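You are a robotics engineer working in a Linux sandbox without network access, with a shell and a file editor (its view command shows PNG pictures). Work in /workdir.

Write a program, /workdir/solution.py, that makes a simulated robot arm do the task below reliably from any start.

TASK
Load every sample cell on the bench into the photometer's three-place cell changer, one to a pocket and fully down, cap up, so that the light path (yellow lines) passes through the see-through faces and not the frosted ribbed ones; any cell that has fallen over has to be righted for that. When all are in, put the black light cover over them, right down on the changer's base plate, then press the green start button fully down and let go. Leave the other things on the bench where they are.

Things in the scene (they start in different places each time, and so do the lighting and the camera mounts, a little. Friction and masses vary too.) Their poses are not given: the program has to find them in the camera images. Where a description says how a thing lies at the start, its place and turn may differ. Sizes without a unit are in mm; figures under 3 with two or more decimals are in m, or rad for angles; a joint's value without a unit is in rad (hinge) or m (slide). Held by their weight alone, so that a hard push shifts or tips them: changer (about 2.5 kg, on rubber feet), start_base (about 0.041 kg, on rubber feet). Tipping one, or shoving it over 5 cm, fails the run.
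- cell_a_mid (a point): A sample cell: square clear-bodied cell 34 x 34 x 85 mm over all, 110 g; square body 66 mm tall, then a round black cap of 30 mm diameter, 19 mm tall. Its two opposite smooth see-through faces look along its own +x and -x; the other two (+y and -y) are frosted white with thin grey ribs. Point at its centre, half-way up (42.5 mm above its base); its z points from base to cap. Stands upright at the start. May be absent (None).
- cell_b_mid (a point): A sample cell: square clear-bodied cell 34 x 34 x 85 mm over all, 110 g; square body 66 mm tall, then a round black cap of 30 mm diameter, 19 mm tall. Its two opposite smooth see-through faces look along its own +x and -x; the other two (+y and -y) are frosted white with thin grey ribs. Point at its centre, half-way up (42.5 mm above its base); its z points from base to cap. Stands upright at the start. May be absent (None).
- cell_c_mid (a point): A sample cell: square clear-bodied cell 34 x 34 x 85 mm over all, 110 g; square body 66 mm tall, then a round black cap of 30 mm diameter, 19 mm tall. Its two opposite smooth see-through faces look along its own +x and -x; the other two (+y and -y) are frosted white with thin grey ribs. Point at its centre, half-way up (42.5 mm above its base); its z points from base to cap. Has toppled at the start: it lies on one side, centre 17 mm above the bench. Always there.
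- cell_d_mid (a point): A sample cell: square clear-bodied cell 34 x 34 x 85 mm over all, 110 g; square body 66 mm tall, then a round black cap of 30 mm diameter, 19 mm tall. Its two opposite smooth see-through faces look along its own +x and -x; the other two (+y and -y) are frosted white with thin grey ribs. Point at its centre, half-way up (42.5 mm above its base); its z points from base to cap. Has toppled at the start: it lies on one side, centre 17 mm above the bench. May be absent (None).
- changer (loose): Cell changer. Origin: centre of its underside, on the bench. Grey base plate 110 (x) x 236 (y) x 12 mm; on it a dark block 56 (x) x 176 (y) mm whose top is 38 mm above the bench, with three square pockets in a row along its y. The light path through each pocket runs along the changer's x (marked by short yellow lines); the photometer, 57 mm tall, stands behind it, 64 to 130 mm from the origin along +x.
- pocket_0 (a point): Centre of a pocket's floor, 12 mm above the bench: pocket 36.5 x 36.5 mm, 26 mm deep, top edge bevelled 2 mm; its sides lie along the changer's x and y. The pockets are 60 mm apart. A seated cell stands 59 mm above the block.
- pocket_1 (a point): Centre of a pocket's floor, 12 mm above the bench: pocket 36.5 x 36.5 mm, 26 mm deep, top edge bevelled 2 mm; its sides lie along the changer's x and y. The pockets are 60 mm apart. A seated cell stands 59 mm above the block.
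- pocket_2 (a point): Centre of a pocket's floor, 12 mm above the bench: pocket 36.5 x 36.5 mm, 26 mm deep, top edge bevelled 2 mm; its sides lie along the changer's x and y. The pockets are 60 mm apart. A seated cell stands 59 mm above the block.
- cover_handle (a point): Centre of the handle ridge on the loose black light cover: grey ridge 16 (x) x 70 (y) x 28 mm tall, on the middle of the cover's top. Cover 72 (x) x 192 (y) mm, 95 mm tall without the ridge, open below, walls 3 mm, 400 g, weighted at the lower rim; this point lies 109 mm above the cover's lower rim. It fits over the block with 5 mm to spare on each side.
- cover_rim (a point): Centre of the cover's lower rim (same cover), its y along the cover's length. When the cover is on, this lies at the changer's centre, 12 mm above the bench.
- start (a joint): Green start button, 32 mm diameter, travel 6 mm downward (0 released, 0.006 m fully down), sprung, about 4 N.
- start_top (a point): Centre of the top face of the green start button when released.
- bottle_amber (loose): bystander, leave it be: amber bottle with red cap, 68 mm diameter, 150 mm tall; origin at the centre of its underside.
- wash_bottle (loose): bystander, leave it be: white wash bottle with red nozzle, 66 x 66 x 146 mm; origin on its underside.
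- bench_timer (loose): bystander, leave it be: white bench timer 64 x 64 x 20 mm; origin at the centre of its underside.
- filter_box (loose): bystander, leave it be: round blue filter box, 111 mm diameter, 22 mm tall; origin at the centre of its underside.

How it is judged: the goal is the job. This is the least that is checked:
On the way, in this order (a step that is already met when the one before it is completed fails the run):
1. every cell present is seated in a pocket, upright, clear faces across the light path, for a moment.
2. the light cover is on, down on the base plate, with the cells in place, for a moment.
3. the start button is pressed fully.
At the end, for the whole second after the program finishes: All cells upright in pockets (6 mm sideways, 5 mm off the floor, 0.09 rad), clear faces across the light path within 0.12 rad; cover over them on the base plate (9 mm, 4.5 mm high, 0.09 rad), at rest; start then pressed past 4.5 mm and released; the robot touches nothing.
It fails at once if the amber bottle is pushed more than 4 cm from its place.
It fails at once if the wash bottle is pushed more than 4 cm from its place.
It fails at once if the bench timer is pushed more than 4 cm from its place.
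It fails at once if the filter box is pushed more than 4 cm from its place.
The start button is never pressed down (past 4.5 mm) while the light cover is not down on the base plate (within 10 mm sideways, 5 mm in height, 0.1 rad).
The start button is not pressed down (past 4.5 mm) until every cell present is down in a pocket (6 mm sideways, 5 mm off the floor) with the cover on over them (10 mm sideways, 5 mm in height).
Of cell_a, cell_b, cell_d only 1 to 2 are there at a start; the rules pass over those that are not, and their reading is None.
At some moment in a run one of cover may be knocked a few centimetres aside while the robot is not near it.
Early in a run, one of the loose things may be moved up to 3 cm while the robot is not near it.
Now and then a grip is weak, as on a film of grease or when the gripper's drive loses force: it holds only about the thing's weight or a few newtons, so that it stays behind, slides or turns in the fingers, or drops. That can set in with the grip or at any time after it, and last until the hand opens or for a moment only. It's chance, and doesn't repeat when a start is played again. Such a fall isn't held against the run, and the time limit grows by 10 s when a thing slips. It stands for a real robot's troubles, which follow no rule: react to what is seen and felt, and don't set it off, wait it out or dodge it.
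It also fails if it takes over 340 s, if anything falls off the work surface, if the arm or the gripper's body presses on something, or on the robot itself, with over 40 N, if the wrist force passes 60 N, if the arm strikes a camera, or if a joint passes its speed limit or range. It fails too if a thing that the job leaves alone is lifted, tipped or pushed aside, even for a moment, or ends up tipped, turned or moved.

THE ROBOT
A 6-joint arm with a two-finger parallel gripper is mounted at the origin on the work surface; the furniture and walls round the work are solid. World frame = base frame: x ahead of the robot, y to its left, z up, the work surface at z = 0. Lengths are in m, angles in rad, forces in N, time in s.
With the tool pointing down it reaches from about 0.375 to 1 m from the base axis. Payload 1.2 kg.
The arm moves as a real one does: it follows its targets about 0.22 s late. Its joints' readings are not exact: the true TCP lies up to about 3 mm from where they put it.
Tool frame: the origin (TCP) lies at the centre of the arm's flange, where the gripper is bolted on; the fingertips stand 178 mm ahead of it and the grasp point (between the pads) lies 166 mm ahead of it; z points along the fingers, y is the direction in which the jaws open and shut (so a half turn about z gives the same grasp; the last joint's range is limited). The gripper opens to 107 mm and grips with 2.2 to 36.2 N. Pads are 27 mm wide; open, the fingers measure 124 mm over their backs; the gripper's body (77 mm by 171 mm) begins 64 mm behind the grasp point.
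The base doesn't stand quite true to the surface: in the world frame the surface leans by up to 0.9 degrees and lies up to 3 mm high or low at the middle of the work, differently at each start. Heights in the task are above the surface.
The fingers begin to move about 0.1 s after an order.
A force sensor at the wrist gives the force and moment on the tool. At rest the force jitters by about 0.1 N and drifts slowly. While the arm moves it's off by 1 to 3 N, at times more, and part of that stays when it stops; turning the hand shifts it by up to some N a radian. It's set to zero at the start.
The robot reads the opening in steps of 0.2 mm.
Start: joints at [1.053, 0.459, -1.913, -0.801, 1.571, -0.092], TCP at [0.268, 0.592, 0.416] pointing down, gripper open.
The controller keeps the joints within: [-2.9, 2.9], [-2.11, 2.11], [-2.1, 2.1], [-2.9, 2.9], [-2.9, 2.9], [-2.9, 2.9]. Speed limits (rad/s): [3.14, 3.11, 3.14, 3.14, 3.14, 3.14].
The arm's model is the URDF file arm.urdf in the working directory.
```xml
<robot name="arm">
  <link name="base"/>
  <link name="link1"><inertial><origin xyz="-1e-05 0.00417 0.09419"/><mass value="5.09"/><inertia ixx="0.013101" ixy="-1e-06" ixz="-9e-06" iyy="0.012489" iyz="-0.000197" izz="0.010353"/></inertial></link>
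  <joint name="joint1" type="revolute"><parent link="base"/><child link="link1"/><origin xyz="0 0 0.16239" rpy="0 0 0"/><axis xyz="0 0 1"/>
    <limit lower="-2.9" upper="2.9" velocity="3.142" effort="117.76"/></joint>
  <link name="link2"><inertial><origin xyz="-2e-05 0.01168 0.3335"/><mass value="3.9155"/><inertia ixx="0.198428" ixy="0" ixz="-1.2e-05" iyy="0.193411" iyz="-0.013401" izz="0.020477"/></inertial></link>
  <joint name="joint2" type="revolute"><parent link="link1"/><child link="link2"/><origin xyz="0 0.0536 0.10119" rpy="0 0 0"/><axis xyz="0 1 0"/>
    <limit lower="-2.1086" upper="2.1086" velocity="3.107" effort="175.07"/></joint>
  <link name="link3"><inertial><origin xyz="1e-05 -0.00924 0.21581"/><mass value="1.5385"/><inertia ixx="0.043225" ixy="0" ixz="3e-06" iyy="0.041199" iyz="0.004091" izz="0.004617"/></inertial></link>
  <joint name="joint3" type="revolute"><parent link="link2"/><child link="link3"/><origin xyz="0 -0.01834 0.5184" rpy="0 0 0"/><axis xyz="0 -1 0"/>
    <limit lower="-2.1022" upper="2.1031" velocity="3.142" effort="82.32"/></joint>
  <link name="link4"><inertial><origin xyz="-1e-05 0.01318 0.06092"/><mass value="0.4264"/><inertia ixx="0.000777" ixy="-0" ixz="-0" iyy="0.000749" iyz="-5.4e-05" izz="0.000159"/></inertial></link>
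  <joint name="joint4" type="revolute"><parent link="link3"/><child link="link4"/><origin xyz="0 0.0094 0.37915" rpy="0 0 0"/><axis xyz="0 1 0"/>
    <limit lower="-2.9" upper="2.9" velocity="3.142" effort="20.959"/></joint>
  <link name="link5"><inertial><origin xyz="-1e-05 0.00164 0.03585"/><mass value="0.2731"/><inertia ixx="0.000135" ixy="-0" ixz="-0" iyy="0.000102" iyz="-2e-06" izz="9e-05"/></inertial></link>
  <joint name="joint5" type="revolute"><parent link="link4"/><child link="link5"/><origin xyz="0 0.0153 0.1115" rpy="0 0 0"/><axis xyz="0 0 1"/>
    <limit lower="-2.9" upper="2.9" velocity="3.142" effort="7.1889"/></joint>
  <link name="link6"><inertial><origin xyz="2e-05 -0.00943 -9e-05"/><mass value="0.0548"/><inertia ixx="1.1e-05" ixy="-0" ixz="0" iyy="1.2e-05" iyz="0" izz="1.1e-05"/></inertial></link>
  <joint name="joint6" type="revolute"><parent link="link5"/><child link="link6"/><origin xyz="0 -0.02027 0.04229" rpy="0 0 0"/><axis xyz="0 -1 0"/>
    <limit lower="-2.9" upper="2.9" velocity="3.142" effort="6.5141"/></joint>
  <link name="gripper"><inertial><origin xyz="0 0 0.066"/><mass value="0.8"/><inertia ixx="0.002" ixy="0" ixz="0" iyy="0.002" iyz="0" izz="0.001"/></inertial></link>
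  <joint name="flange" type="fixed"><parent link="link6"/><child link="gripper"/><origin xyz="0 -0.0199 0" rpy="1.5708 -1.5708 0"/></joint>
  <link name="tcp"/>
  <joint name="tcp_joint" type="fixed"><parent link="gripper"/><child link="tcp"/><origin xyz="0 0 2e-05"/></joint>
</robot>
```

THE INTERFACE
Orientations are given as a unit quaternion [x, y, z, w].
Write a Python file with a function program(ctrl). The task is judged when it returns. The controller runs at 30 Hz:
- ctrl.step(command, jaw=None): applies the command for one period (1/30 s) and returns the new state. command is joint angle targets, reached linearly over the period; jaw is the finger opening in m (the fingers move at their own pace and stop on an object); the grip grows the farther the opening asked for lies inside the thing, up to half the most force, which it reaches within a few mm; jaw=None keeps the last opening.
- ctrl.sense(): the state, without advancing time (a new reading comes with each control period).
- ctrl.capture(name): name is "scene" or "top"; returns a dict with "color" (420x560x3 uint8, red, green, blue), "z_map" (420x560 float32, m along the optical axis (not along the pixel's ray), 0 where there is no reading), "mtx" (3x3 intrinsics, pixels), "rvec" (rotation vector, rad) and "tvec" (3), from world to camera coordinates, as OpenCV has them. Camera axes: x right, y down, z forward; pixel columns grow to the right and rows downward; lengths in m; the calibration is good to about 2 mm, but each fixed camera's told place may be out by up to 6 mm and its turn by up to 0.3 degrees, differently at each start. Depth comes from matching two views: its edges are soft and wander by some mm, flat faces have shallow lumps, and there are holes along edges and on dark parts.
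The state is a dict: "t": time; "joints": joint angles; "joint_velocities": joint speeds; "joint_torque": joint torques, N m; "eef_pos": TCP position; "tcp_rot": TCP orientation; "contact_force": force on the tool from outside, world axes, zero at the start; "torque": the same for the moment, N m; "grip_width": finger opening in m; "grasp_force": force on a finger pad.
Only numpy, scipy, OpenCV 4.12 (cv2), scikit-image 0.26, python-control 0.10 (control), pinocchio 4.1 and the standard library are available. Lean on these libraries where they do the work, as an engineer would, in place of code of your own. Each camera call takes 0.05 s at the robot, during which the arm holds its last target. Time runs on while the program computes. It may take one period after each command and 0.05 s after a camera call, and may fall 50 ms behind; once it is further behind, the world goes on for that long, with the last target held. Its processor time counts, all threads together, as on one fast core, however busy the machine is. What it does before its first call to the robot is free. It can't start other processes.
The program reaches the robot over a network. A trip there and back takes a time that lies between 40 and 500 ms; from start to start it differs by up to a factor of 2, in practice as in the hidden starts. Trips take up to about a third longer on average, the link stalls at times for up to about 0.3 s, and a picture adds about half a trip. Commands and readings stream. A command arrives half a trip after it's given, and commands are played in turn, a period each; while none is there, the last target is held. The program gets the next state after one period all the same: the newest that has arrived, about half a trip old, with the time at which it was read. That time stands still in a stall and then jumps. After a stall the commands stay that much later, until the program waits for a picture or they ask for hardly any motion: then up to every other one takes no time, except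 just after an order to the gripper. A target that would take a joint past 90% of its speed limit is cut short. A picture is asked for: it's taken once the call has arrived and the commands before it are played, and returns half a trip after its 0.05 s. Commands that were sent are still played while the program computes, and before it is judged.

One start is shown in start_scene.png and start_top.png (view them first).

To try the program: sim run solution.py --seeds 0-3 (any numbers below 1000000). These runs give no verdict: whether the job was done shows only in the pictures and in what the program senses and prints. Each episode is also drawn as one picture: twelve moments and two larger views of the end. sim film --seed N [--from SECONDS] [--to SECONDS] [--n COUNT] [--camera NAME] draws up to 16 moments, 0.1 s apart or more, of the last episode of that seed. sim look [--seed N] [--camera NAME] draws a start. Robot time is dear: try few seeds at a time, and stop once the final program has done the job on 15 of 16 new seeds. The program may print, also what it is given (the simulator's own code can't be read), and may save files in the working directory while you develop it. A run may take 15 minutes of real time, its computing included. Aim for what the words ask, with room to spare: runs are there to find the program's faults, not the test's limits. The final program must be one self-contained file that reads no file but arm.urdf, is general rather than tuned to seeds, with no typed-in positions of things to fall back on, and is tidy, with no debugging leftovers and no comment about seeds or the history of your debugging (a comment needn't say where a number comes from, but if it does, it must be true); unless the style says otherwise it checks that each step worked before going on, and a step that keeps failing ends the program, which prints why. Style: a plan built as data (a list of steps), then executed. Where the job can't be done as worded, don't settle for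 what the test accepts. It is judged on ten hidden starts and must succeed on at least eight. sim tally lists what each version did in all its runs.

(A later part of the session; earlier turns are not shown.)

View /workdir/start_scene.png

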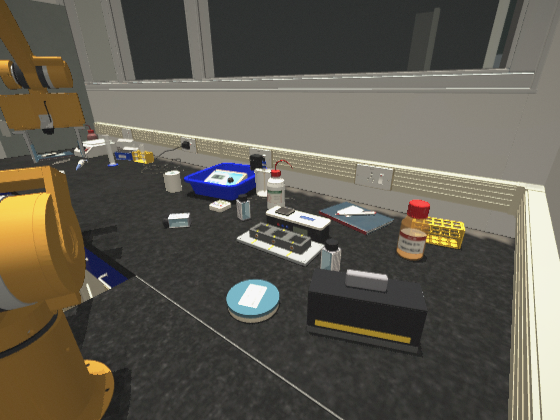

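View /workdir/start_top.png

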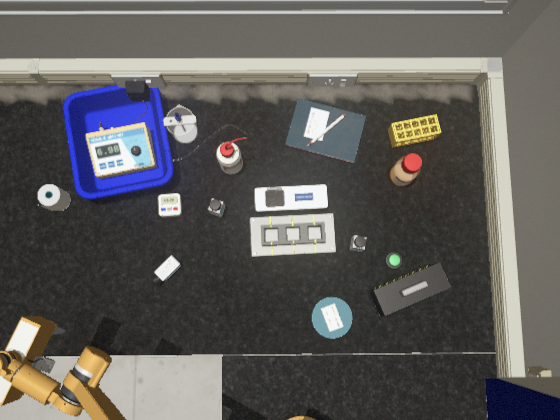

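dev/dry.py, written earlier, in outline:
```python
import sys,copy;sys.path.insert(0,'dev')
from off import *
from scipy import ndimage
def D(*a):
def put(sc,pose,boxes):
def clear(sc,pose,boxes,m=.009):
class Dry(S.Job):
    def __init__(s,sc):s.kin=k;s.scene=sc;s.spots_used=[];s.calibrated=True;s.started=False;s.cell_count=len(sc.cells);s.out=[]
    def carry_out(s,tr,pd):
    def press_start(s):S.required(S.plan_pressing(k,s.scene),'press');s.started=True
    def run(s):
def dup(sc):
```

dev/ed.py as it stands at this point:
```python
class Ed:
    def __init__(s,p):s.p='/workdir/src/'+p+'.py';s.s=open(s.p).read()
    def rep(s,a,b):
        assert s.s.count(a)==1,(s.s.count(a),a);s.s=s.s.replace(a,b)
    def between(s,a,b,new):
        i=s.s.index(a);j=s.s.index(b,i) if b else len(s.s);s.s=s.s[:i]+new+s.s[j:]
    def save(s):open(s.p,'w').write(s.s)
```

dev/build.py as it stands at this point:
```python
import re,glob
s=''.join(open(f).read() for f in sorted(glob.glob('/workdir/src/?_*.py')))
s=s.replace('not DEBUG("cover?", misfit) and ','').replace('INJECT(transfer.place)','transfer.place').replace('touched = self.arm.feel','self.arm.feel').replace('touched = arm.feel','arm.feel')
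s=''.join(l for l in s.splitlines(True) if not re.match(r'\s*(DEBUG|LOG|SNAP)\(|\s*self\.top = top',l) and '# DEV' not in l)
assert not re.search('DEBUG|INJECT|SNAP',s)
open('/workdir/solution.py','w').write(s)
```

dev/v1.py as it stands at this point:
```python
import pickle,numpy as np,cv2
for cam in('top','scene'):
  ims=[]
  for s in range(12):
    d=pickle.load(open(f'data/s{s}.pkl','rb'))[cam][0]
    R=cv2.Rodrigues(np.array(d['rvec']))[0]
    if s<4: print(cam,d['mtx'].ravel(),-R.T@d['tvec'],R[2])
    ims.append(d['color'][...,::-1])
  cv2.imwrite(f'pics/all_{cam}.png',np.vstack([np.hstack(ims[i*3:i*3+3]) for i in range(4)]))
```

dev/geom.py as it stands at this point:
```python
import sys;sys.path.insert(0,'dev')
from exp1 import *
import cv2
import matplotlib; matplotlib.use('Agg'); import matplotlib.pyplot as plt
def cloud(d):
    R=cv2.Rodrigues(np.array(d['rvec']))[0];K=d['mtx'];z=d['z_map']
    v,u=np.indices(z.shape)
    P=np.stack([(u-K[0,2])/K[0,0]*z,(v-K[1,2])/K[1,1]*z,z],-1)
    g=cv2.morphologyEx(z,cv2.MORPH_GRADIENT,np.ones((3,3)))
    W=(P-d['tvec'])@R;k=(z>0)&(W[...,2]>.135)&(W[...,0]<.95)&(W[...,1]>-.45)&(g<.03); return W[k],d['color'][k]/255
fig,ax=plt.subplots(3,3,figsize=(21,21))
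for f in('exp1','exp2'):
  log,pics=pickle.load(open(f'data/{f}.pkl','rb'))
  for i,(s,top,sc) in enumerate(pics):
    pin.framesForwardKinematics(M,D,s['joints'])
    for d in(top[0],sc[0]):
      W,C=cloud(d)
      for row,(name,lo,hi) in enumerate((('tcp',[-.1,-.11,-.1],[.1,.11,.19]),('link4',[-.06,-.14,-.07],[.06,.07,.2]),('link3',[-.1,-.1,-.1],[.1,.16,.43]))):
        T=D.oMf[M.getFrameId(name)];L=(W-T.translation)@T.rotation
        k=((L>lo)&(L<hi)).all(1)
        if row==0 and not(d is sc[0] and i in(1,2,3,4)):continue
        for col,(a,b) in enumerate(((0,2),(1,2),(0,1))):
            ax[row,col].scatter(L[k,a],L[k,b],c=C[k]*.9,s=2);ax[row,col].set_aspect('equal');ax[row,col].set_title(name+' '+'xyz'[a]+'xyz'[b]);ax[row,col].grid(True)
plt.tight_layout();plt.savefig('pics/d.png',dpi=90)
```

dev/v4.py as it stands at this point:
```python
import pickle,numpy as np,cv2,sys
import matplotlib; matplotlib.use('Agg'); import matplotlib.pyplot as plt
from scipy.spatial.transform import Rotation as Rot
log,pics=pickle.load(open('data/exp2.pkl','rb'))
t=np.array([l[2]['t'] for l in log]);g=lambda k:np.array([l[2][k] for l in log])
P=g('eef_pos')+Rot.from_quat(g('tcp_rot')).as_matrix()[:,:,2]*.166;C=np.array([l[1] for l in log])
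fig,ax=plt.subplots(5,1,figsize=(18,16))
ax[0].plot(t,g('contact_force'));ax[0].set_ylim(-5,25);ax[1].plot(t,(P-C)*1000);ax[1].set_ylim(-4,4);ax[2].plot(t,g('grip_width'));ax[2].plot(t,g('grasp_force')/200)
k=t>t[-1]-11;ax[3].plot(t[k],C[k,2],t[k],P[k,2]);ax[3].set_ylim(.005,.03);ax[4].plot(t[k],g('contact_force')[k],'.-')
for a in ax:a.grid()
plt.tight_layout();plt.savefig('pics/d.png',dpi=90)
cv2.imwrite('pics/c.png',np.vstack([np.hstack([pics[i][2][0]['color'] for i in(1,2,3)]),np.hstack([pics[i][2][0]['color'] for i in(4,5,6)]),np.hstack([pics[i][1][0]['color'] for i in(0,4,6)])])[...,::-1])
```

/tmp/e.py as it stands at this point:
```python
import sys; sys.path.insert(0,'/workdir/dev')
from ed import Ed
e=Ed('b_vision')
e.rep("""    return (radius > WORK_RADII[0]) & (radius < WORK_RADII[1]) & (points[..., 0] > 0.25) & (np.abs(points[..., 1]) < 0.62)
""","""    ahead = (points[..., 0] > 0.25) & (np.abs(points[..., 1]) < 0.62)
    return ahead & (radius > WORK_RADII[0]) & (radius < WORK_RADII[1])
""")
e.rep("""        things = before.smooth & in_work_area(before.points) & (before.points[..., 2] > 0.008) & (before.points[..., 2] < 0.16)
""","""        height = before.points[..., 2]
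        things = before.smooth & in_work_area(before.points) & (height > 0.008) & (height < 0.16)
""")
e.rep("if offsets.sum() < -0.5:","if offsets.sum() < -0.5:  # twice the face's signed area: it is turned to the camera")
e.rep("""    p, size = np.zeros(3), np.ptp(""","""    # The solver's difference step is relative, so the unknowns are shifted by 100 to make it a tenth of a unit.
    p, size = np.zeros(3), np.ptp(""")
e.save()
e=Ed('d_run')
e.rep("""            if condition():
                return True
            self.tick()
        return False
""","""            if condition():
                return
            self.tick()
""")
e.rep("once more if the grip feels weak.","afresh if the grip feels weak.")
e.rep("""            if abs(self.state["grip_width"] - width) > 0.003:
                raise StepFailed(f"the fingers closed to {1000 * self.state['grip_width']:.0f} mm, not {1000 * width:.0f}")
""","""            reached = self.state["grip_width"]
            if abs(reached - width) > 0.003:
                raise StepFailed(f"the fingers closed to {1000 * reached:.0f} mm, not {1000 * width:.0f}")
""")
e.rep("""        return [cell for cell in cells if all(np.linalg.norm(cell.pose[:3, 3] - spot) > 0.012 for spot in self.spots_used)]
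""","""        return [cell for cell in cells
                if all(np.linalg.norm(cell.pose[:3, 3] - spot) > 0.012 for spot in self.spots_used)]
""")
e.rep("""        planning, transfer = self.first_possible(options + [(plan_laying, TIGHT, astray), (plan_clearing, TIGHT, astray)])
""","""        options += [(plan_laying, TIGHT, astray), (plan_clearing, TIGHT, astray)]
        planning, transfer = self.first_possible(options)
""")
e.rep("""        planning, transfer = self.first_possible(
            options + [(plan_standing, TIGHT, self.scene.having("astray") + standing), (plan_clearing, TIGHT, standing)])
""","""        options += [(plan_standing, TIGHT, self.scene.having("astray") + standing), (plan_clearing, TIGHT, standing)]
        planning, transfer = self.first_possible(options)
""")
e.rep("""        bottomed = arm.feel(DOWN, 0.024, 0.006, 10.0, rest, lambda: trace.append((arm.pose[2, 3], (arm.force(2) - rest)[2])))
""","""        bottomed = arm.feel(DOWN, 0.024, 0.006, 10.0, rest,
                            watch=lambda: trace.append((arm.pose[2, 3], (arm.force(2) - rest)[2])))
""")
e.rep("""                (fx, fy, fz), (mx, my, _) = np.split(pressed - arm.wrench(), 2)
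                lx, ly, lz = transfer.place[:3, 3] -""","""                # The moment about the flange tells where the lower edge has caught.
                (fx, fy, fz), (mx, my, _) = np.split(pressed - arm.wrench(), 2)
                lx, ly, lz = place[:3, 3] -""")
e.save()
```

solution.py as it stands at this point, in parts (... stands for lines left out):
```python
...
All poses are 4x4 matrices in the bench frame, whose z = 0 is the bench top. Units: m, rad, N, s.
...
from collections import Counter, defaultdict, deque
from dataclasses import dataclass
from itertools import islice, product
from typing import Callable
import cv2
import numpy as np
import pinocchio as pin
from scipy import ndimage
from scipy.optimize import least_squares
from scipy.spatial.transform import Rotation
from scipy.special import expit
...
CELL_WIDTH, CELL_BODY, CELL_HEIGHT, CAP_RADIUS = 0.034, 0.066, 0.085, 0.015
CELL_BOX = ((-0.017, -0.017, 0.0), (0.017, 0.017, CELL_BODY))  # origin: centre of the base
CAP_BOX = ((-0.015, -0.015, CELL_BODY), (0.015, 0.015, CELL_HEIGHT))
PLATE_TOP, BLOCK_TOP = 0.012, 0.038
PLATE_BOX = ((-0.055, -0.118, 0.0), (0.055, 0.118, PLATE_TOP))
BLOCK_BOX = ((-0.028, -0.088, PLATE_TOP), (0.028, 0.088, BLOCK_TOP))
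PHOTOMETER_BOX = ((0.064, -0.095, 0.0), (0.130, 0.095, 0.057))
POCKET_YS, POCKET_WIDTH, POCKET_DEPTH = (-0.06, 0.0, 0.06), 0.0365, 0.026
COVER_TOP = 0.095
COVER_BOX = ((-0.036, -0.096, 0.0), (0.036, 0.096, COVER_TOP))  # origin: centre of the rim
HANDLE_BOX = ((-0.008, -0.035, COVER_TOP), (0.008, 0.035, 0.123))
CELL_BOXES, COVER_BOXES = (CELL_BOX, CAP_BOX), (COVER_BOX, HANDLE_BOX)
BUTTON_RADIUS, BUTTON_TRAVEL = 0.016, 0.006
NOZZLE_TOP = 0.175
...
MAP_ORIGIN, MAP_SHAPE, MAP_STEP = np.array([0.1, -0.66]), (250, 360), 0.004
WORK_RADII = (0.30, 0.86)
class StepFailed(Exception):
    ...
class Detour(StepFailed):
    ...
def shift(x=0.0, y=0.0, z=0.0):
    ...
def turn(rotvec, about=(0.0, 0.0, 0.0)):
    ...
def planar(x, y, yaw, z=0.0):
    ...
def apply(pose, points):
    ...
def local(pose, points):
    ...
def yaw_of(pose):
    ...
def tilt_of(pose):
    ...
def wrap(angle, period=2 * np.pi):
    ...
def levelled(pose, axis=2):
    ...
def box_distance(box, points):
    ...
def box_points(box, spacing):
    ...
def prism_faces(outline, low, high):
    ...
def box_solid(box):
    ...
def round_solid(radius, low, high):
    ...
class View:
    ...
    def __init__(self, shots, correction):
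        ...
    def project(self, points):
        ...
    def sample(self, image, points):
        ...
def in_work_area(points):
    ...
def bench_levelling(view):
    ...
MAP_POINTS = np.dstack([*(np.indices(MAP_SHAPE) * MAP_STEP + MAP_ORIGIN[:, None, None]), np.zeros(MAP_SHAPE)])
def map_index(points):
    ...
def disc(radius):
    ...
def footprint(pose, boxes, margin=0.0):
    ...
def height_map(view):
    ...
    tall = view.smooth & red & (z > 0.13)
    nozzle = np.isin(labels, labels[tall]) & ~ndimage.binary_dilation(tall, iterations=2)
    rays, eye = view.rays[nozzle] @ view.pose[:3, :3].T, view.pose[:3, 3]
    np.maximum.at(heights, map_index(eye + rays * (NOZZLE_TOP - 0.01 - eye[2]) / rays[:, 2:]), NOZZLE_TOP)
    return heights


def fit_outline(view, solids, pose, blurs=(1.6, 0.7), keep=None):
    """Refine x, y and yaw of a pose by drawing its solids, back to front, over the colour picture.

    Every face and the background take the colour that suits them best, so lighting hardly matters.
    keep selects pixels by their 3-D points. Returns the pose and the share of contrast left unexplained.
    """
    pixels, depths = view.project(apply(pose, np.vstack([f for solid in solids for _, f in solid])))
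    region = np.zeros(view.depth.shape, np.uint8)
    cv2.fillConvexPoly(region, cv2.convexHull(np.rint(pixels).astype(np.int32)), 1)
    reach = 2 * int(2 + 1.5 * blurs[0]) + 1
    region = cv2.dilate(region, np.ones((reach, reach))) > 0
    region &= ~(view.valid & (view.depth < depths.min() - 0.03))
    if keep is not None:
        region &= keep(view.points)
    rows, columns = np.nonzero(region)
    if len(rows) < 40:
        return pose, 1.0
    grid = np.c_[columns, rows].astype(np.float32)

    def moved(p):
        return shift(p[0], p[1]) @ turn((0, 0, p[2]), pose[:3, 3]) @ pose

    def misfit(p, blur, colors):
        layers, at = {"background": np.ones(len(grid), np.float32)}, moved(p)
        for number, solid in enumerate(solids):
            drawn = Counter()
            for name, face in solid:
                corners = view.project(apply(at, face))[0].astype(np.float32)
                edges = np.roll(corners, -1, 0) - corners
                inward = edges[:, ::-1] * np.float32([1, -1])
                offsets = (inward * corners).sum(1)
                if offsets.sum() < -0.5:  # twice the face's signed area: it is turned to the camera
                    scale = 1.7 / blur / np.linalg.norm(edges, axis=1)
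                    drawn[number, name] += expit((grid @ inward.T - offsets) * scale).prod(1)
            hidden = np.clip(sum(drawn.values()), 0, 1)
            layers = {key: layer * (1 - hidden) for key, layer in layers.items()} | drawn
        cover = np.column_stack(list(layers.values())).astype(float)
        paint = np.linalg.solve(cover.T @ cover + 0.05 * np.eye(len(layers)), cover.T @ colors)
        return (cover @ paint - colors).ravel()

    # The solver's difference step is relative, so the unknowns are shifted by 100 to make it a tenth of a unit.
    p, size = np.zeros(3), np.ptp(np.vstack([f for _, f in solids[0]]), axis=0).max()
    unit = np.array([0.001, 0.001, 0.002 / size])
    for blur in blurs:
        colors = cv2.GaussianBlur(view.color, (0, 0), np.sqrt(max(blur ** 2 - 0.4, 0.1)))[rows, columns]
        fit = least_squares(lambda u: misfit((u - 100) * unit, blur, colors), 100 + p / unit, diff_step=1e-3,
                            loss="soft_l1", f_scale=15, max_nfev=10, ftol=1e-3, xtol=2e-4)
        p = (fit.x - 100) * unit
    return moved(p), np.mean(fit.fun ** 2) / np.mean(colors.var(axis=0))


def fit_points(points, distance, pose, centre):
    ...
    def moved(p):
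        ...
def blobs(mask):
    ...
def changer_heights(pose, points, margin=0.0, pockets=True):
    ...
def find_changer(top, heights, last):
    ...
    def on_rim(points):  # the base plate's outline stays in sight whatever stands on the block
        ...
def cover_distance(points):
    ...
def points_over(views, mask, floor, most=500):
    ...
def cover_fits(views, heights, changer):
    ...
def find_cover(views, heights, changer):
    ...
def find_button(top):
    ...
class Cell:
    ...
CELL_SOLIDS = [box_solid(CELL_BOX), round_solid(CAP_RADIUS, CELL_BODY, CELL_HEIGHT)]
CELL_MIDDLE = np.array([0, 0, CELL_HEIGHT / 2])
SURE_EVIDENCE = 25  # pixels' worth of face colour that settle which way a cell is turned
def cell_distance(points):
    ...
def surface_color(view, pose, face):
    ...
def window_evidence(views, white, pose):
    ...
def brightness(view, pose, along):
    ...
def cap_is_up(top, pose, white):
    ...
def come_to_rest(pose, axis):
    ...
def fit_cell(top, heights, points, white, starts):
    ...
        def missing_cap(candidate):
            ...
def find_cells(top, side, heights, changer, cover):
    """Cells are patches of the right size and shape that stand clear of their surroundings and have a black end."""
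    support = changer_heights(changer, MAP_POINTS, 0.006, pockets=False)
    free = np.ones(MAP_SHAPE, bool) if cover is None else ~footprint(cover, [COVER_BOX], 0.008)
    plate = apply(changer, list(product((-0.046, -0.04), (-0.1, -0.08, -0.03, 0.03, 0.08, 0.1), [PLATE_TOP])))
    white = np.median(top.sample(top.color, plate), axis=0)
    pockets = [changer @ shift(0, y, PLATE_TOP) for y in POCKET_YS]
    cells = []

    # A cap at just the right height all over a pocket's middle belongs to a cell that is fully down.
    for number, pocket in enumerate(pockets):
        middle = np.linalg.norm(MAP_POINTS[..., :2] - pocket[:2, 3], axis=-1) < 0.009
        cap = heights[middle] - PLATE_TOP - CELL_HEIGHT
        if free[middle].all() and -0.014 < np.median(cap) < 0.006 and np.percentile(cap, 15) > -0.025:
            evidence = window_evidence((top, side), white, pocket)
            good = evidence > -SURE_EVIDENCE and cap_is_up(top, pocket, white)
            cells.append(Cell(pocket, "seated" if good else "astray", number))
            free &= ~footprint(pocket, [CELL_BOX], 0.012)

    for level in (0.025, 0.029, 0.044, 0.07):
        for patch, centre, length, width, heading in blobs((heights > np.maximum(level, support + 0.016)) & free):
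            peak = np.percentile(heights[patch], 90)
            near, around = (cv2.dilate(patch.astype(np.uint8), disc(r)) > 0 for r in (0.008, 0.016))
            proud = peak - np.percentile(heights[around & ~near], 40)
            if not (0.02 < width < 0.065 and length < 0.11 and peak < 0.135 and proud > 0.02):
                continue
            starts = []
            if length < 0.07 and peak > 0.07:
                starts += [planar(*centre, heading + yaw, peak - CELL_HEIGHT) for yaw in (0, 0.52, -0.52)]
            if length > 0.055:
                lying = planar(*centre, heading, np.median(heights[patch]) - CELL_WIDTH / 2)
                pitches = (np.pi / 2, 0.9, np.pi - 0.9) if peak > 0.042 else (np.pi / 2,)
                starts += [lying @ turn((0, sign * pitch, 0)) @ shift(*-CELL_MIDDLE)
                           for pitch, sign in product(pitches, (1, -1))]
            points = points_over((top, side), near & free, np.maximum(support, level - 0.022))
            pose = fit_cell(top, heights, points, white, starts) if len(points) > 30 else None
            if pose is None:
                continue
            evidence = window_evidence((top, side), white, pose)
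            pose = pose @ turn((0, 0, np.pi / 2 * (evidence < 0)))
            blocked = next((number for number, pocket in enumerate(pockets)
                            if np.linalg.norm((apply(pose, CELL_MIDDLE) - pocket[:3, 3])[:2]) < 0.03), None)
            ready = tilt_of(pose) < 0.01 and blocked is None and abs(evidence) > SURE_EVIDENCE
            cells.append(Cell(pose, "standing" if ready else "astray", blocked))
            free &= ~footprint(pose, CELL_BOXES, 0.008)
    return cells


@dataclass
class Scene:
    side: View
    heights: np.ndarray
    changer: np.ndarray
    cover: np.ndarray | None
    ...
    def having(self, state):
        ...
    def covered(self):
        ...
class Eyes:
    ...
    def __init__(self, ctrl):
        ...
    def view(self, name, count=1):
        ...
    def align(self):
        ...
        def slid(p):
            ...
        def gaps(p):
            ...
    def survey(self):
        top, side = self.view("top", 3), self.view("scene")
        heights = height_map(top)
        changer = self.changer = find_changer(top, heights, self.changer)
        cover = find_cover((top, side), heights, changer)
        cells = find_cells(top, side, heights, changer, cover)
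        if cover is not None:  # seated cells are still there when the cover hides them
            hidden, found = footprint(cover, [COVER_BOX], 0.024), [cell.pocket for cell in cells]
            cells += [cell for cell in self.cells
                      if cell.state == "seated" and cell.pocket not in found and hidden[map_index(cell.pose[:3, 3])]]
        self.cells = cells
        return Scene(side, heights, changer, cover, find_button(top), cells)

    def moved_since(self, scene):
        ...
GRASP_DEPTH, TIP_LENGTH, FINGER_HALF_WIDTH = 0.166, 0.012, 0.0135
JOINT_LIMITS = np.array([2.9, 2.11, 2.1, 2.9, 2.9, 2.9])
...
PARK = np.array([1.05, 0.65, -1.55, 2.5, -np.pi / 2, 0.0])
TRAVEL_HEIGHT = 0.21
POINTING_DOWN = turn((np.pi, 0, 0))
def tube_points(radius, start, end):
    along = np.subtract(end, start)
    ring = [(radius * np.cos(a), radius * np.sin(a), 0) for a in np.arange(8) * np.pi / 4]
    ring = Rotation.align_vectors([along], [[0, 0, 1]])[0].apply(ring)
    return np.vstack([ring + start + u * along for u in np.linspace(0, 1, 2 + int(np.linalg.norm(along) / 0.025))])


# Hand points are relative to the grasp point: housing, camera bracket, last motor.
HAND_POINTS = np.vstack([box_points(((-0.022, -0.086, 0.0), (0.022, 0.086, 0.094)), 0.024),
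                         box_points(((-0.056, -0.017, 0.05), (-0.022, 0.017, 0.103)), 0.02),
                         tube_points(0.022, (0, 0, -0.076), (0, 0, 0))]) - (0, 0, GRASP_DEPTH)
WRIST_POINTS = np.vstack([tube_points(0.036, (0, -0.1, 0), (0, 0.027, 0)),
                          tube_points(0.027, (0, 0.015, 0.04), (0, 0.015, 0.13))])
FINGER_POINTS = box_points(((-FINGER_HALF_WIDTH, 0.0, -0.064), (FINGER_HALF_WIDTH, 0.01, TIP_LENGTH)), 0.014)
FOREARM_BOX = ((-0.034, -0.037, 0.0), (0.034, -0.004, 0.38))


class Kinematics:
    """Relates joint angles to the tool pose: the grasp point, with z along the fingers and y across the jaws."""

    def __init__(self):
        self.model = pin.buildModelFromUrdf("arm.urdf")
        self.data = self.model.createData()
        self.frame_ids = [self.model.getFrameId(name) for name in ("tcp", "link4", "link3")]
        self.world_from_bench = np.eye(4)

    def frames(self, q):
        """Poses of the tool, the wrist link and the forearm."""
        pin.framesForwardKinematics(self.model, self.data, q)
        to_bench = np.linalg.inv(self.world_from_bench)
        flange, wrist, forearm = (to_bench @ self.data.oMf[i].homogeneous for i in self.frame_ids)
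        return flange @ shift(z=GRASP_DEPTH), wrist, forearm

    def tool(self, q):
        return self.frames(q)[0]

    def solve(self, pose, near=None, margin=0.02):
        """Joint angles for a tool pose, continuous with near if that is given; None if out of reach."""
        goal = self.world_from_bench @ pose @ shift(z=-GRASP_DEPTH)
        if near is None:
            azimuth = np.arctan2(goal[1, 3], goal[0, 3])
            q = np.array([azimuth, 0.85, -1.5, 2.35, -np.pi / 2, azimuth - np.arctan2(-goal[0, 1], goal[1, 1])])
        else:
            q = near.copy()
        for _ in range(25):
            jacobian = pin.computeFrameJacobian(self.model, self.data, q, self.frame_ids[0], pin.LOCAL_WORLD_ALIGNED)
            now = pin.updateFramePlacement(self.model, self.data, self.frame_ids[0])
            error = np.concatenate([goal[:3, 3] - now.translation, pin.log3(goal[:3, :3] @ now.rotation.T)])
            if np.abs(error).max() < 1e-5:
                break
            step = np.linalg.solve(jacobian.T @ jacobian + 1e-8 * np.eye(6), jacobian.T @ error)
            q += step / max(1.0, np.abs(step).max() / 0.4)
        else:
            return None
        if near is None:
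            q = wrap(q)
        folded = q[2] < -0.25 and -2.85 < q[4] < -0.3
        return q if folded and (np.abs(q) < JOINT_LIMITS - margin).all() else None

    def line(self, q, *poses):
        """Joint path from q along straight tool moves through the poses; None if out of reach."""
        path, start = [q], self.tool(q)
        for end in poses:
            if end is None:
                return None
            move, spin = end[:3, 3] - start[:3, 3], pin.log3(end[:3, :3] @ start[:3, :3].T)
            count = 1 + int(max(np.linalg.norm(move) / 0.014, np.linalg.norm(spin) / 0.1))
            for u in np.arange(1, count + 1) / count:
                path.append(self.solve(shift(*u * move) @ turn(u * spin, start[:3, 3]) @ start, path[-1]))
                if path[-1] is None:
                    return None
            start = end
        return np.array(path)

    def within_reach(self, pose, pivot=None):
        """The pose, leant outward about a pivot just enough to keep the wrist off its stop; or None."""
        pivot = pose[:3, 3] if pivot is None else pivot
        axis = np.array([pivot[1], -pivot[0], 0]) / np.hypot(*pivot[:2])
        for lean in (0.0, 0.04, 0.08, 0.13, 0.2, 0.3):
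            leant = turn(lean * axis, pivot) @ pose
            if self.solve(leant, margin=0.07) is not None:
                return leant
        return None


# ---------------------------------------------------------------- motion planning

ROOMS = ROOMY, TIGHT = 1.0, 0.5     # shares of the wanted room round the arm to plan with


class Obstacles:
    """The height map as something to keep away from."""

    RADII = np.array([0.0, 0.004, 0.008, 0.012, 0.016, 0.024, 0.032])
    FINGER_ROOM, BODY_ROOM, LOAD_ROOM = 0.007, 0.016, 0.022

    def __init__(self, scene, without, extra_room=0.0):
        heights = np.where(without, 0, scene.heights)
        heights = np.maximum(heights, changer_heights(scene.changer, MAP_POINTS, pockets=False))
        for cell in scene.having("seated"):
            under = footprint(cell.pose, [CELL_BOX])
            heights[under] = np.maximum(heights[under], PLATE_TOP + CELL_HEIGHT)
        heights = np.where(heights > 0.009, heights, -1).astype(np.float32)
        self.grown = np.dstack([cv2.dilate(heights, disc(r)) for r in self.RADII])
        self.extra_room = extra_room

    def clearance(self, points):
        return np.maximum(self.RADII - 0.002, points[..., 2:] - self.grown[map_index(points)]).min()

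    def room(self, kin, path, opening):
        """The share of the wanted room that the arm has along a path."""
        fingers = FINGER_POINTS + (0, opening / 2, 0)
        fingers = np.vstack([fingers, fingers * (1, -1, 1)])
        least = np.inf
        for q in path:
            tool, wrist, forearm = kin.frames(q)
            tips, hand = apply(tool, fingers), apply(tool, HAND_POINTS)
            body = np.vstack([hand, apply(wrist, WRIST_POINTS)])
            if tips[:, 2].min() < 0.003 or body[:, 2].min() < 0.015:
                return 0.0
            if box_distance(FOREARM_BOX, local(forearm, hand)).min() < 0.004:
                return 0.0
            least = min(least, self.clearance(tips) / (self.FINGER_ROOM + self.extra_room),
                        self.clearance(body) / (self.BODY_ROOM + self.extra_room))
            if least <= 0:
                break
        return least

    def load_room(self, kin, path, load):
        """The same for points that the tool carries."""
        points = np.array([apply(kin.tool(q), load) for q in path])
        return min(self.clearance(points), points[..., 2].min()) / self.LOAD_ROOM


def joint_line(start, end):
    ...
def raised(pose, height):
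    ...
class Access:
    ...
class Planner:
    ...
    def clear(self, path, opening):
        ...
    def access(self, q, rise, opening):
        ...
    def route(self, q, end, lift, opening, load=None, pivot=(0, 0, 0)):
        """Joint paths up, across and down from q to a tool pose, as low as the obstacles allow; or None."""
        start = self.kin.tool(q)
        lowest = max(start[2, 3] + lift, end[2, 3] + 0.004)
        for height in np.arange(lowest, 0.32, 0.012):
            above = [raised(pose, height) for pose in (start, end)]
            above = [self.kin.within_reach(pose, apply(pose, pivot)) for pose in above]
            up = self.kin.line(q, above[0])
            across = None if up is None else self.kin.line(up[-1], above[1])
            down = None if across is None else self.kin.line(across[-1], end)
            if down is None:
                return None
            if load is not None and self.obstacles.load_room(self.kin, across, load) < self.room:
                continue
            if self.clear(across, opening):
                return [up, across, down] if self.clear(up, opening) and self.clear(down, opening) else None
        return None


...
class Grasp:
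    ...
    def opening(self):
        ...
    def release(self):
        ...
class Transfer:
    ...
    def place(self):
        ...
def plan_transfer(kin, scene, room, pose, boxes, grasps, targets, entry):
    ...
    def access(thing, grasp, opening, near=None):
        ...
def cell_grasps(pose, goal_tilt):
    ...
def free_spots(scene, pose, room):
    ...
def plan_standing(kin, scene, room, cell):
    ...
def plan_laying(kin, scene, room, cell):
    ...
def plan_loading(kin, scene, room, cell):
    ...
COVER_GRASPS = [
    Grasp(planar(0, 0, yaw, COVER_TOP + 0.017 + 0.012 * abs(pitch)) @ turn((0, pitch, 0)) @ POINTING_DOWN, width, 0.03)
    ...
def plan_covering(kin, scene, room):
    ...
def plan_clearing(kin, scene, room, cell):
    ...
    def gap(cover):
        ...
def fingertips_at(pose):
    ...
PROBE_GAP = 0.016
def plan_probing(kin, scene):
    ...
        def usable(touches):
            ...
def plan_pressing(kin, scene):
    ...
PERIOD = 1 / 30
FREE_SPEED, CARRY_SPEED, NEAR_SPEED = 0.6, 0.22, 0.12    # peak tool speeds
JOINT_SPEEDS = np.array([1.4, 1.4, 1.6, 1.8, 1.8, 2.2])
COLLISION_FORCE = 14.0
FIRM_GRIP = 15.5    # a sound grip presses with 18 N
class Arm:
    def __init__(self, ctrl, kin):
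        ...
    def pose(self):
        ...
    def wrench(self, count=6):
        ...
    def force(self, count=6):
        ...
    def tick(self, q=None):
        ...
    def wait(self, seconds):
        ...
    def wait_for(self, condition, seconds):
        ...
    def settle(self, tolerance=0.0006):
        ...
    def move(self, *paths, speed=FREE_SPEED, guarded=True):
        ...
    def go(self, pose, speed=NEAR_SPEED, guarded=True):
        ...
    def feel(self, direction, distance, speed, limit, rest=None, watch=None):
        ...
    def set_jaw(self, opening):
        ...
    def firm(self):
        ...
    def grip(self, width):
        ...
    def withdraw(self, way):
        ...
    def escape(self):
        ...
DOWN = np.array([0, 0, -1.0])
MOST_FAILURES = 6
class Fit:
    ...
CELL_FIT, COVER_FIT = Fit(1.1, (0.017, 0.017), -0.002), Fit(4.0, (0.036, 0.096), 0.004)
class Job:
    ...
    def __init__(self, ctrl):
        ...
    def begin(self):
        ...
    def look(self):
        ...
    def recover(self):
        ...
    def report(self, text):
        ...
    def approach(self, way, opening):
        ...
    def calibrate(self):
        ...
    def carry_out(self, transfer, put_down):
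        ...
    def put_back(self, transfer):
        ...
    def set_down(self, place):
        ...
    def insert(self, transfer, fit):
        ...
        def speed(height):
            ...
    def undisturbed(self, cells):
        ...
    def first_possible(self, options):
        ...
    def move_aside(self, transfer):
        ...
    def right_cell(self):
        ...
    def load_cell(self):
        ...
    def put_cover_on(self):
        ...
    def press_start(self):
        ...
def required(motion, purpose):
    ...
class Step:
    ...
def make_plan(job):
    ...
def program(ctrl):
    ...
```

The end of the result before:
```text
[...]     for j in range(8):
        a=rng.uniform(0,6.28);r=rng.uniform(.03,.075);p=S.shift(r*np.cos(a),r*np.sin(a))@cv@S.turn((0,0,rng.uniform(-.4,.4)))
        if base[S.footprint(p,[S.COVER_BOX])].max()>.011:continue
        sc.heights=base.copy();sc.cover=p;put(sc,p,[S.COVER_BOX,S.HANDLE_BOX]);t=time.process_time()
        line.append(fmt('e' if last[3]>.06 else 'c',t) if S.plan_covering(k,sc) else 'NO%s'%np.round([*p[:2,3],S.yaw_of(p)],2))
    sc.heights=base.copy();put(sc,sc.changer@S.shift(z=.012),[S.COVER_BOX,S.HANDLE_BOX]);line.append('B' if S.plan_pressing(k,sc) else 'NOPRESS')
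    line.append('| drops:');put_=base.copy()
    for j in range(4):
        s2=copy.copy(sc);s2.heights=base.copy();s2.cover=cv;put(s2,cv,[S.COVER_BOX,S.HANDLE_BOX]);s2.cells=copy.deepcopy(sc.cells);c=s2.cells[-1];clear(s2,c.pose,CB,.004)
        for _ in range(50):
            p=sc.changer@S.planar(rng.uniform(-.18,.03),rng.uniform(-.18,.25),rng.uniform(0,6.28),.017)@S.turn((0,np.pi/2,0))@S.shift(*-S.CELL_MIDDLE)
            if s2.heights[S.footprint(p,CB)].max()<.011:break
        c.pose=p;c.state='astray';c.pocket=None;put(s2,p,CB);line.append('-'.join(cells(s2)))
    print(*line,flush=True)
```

```bash
cd /workdir && cat > dev/wall4.py <<'EOF'
import sys,glob;sys.path.insert(0,'dev')
from dry import *
import matplotlib;matplotlib.use('Agg');import matplotlib.pyplot as plt
S.DEBUG=lambda *a:None
for s in range(0,48,4):
    e=S.Eyes(Fake(pickle.load(open(f'data/s{s}.pkl','rb'))));e.align();sc=e.survey()
    x,y,z=e.top.points[e.top.smooth].T
    w=(z>.2)&(y<-.45)&(x<.9)&(z<.5);t=(z>.11)&(z<.15)&(y<-.48)&(x<.9)&(x>.3);o=(z>.5)&(y<-.1);b=(z>.2)&(x>.9)&(y>-.45)
    print(s,w.sum(),b.sum(),o.sum(),'slope %.3f'%np.polyfit(x[w],y[w],1)[0],np.percentile(y[w],[50,90,99]).round(3),'ledge',np.percentile(y[t],[50,90]).round(3),np.percentile(x[b],[10,50]).round(3),'cab',np.percentile(x[o],98).round(3),np.percentile(y[o],98).round(3),np.percentile(z[o],[0,2]).round(3))
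fig,ax=plt.subplots(1,3,figsize=(18,7))
k.world_from_bench=np.eye(4)
for f in('exp1','exp2'):
  log,pics=pickle.load(open(f'data/{f}.pkl','rb'))
  for st,top,side in pics:
    for d in(top,side):
        v=S.View(d[:1],np.eye(4));L=S.local(k.frames(np.array(st['joints']))[2],v.points[v.smooth]);m=(np.abs(L)<.16).all(1)
        for a,(i,j) in zip(ax,((0,2),(1,2),(0,1))):a.plot(L[m,i],L[m,j],'k,');a.set_aspect('equal');a.grid(True);a.set_title('xyz'[i]+'xyz'[j])
plt.tight_layout();plt.savefig('pics/d.png',dpi=80)
EOF
OPENBLAS_NUM_THREADS=1 python3 dev/wall4.py
```

View /workdir/pics/d.png

```text
0 6138 24308 1321 slope -0.005 [-0.542 -0.54  -0.52 ] ledge [-0.501 -0.498] [1.02  1.024] cab 0.271 -0.228 [0.744 0.772]
4 9437 26516 1641 slope -0.011 [-0.536 -0.533 -0.513] ledge [-0.496 -0.493] [1.006 1.01 ] cab 0.263 -0.224 [0.746 0.768]
8 9917 24544 2627 slope -0.004 [-0.544 -0.542 -0.539] ledge [-0.504 -0.502] [1.014 1.018] cab 0.264 -0.231 [0.748 0.773]
12 10473 24018 2666 slope -0.003 [-0.538 -0.536 -0.533] ledge [-0.498 -0.495] [1.018 1.022] cab 0.267 -0.224 [0.754 0.777]
16 8405 22465 2891 slope -0.002 [-0.546 -0.544 -0.542] ledge [-0.506 -0.504] [1.011 1.015] cab 0.263 -0.233 [0.751 0.772]
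20 10942 22304 2485 slope -0.002 [-0.545 -0.542 -0.527] ledge [-0.505 -0.502] [1.01  1.014] cab 0.267 -0.234 [0.756 0.771]
24 6665 20298 2043 slope -0.003 [-0.528 -0.525 -0.507] ledge [-0.488 -0.485] [1.007 1.01 ] cab 0.264 -0.218 [0.75  0.768]
28 10827 22075 2970 slope 0.002 [-0.535 -0.532 -0.53 ] ledge [-0.494 -0.492] [1.016 1.02 ] cab 0.268 -0.223 [0.764 0.776]
32 10424 24253 2358 slope -0.002 [-0.531 -0.528 -0.514] ledge [-0.489 -0.487] [1.016 1.02 ] cab 0.266 -0.216 [0.76  0.774]
36 6786 26139 2094 slope -0.000 [-0.542 -0.54  -0.538] ledge [-0.503 -0.501] [1.009 1.013] cab 0.264 -0.231 [0.758 0.771]
40 5547 23792 1750 slope -0.005 [-0.545 -0.543 -0.539] ledge [-0.505 -0.502] [1.005 1.009] cab 0.261 -0.233 [0.757 0.771]
44 7155 23272 1996 slope -0.001 [-0.538 -0.535 -0.518] ledge [-0.498 -0.495] [1.02  1.024] cab 0.276 -0.227 [0.766 0.772]
```

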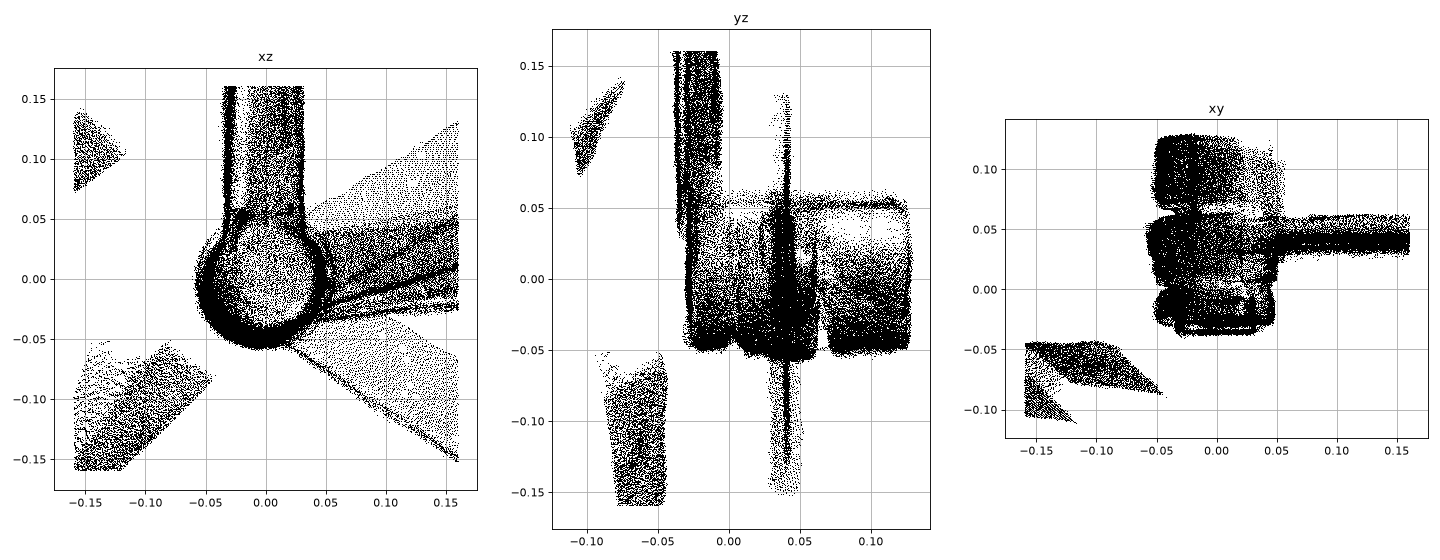

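```bash
cd /workdir && grep -n "Scene(\|self.changer, self.cells\|world_from_bench = np.linalg.inv" src/*.py dev/*.py; cat > /tmp/e.py <<'EOF'
import sys; sys.path.insert(0,'/workdir/dev')
from ed import Ed
e=Ed('b_vision')
e.rep("""def fit_outline(""",'''def find_walls(top):
    """The wall on the right, the wall ahead and the cupboard overhead, as boxes that go on far out of sight."""
    x, y, z = top.points[top.smooth & (top.points[..., 2] > 0.2)].T
    right, ahead, overhead = (y < -0.45) & (x < 0.9) & (z < 0.5), (x > 0.9) & (y > -0.45), (z > 0.5) & (y < -0.1)
    far, walls = 5.0, {}
    if right.any():
        walls["right"] = (-far, -far, -far), (far, np.median(y[right]), far)
    if ahead.any():
        walls["ahead"] = (np.median(x[ahead]), -far, -far), (far, far, far)
    if overhead.any():
        underside, front, end = np.percentile(z[overhead], 1), *np.percentile([x[overhead], y[overhead]], 99, axis=1)
        walls["overhead"] = (-far, -far, underside), (front, end, far)
    return walls


def fit_outline(''')
e.rep("""    heights: np.ndarray
    changer""","""    heights: np.ndarray
    walls: dict
    changer""")
e.rep("Scene(side, heights, changer","Scene(side, heights, find_walls(top), changer")
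e.save()
e=Ed('c_plan')
e.rep("""FINGER_POINTS = box""","""ELBOW_POINTS = tube_points(0.06, (0, -0.035, 0), (0, 0.13, 0))
FINGER_POINTS = box""")
e.rep('"""The height map as something to keep away from."""','"""The height map and the walls as something to keep away from."""')
e.rep("FINGER_ROOM, BODY_ROOM, LOAD_ROOM = 0.007, 0.016, 0.022","FINGER_ROOM, BODY_ROOM, LOAD_ROOM, WALL_ROOM = 0.007, 0.016, 0.022, 0.044\n    DUCT_ROOM = 0.052   # a cable duct juts some 40 mm from the wall, just above the cover's height")
e.rep("""        self.extra_room = extra_room
""","""        self.walls, self.extra_room = scene.walls, extra_room
""")
e.rep("""    def room(self, kin""",'''    def wall_clearance(self, points):
        return min((box_distance(wall, points).min() for wall in self.walls.values()), default=np.inf)

    def out_from_duct(self, points):
        """The move that lets points rise past the duct along the right wall."""
        lacking = self.walls["right"][1][1] + self.DUCT_ROOM - points[:, 1].min() if "right" in self.walls else 0.0
        return shift(0, lacking, 0.003) if lacking > 0 else np.eye(4)

    def room(self, kin''')
e.rep("""                        self.clearance(body) / (self.BODY_ROOM + self.extra_room))
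""","""                        self.clearance(body) / (self.BODY_ROOM + self.extra_room),
                        self.wall_clearance(np.vstack([body, apply(forearm, ELBOW_POINTS)])) / self.WALL_ROOM)
""")
e.rep("return min(self.clearance(points), points[..., 2].min())","return min(self.clearance(points), self.wall_clearance(points), points[..., 2].min())")
e.rep("""        start = self.kin.tool(q)
        lowest =""","""        start = self.kin.tool(q)
        if load is not None:
            start = self.obstacles.out_from_duct(apply(start, load)) @ start
        lowest =""")
e.rep("up = self.kin.line(q, above[0])","up = self.kin.line(q, start, above[0])")
e.save()
EOF
python3 /tmp/e.py && python3 dev/build.py && awk 'length>120{print NR": "length}' solution.py
export OPENBLAS_NUM_THREADS=1; for a in 0 12 24 36; do python3 dev/dry.py $a $((a+12)) > /tmp/dry_$a.txt 2>&1 & done; wait; cat /tmp/dry_{0,12,24,36}.txt
```

```text
src/b_vision.py:443:        self.changer, self.cells = None, []
src/b_vision.py:473:        self.world_from_bench = np.linalg.inv(levelling["top"])
src/b_vision.py:488:        return Scene(side, heights, changer, cover, find_button(top), cells)
0 P L-L-S-L-C | L-L-S-L-C L-L-S-L-C L-L-S-L-C L-L-S-L-C L-L-S-L-C
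1 P L-S-L-C | L-S-L-C L-S-L-C L-S-L-C L-S-L-C L-S-L-C
2 P L-S-L-lay-S-L-C* | L-lay-S-L-lay-S-L-C L-lay-S-L-lay-S-L-C L-S-L-lay-S-L-C* L-lay-S-L-lay-S-L-C L-S-L-lay-S-L-C
3 P L-S-L-C | L-S-L-C L-S-L-C L-S-L-C L-S-L-C L-S-L-C
4 P L-S-L-S-L-C | L-S-L-S-L-C L-S-L-S-L-C L-S-L-S-L-C L-S-L-S-L-C L-S-L-S-L-C
5 P L-S-L-S-L-C | L-S-L-S-L-C L-L-S-L-C L-L-S-L-C L-L-S-L-C L-S-L-S-L-C
6 P L-S-L-S-L-C | L-S-L-S-L-C L-S-L-lay-S-L-C L-S-L-S-L-C L-S-L-S-L-C L-S-L-S-L-C
7 P L-S-L-S-L-C | L-S-L-S-L-C L-S-L-S-L-C L-S-L-S-L-C L-S-L-S-L-C L-S-L-S-L-C
8 P L-L-S-L-C | L-L-S-L-C L-L-S-L-C L-L-S-L-C L-L-S-L-C L-L-lay-S-L-C
9 P L-S-L-S-L-C | L-S-L-lay-S-L-C L-S-L-S-L-C L-S-L-lay-S-L-C L-S-L-lay-S-L-C L-S-L-lay-S-L-C
10 P L-S-L-C | L-S-L-C L-S-L-C L-S-L-C L-S-L-C L-S-L-C
11 P L-S-L-S-L-C | L-S-L-S-L-C L-S-L-lay-S-L-C L-S-L-S-L-C L-S-L-S-L-C L-S-L-S-L-C
12 P L-S-L-S-L-C | L-S-L-lay-S-L-C L-S-L-S-L-C L-S-L-S-L-C L-S-L-lay-S-L-C L-S-L-S-L-C
13 P L-S-L-C | L-S-L-C L-S-L-C L-S-L-C* L-S-L-C L-S-L-C
14 P S-L-S-L-C | S-L-S-L-C S-L-S-L-C S-L-S-L-C S-L-S-L-C S-L-lay-S-L-C
15 P L-S-L-C* | L-S-L-C L-S-L-C L-S-L-C L-S-L-C L-S-L-C*
16 P L-S-L-lay-S-L-C | L-S-L-lay-S-L-C L-S-L-lay-S-L-C L-S-L-lay-S-L-C L-S-L-lay-S-L-C L-S-L-lay-S-L-C
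17 P L-S-L-C | L-S-L-C L-S-L-C L-S-L-C L-S-L-C L-S-L-C
18 P L-S-L-C-STUCK:press start[] | L-S-L-C-STUCK:press start[] L-S-L-C-STUCK:press start[] L-S-L-C-STUCK:press start[] L-S-L-C-STUCK:press start[] L-S-L-C*-STUCK:press start[]
19 P L-S-L-C | L-S-L-C L-S-L-C L-S-L-C L-S-L-C L-S-L-C
20 P L-S-L-C* | L-S-L-C L-S-L-C L-S-L-C* L-S-L-C L-S-L-C
21 P L-S-L-C | L-S-L-C L-S-L-C L-S-L-C L-S-L-C L-S-L-C
22 P S-L-S-L-S-L-C | S-L-S-L-S-L-C S-L-S-L-S-L-C S-L-S-L-S-L-C S-L-S-L-S-L-C S-L-S-L-lay-S-L-C
23 P S-L-S-L-C | S-L-S-L-C S-L-S-L-C S-L-S-L-C S-L-S-L-C S-L-S-L-C
24 P L-L-lay-S-L-C | L-L-lay-S-L-C L-L-S-L-C L-L-S-L-C L-L-lay-S-L-C L-L-lay-S-L-C
25 P L-S-L-S-L-C | L-S-L-S-L-C L-S-L-S-L-C L-S-L-S-L-C L-S-L-S-L-C L-S-L-S-L-C
26 P L-L-S-L-C | L-L-S-L-C L-L-S-L-C L-L-S-L-C L-L-S-L-C L-L-S-L-C
27 P L-S-L-lay-S-L-C | L-S-L-lay-S-L-C L-S-L-lay-S-L-C L-S-L-lay-S-L-C L-S-L-lay-S-L-C L-S-L-lay-S-L-C
28 P L-S-L-C | L-S-L-C L-S-L-C L-S-L-C L-S-L-C L-S-L-C
29 P L-L-S-L-C | L-L-S-L-C L-L-S-L-C L-L-S-L-C L-L-S-L-C L-L-S-L-C
30 P L-lay-S-L-C | L-lay-S-L-C L-S-L-C L-lay-S-L-C L-lay-S-L-C L-S-L-C
31 P L-S-L-S-L-C | L-S-L-S*-L-C L-S-L-S-L-C L-S-L-S-L-C L-S-L-S-L-C L-S-L-S-L-C
32 P L-S-L-lay-S-L-C | L-S-L-lay-S-L-C L-S-L-lay-S-L-C L-S-L-lay-S-L-C* L-S-L-lay-S-L-C L-S-L-lay-S-L-C
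33 P L-S-L-C | L-S-L-C L-S-L-C L-S-L-C* L-S-L-C L-S-L-C
34 P S-L-S-L-C | S-L-S-L-C S-L-S-L-C S-L-lay-S-L-C S-L-S-L-C S-L-lay-S-L-C
35 P S-L-S-L-C | S-L-S-L-C S-L-S-L-C S-L-S-L-C S-L-S-L-C S-L-S-L-C
36 P L-S-L-S-L-C | L-S-L-S-L-C L-S-L-S-L-C L-S-L-S-L-C L-S-L-S-L-C L-S-L-S-L-C
37 P L-S-L-C | L-S-L-C L-S-L-C L-S-L-C L-S-L-C L-S-L-C
38 P L-S-L-S-L-C | L-S-L-S-L-C L-S-L-S-L-C L-S-L-S-L-C L-S-L-S-L-C L-S-L-S-L-C
39 P L-S-L-C | L-S-L-C L-S-L-C cap-L-S-L-C L-S-L-C* L-S-L-C
40 P L-L-lay-S-L-C | L-L-S-L-C L-L-lay-S-L-C L-L-S-L-C L-L-lay-S-L-C L-L-lay-S-L-C
41 P L-L-S-L-C | L-cap-L-S-L-C L-L-S-L-C L-L-S-L-C L-L-S-L-C L-L-S-L-C
42 P L-S-L-C | L-S-L-C L-S-L-C L-S-L-C L-S-L-C L-S-L-C
43 P L-L-S-L-C* | L-L-S-L-C L-L-S-L-C L-L-S-L-C L-L-S-L-C L-L-S-L-C*
44 P S-L-lay-S-L-C | S-L-lay-S-L-C S-L-S-L-C S-L-lay-S-L-C S-L-lay-S-L-C S-L-lay-S-L-C
45 P S-L-S-L-C | S-L-S-L-C S-L-S-L-C S-L-S-L-C S-L-S-L-C S-L-S-L-C
46 P L-L-S-L-C | L-L-S-L-C L-L-S-L-C L-L-S-L-C L-L-S-L-C L-L-S-L-C
47 P L-S-L-S-L-C | L-S-L-S-L-C L-S-L-S-L-C L-S-L-S-L-C L-S-L-lay-S-L-C L-S-L-lay-S-L-C
```

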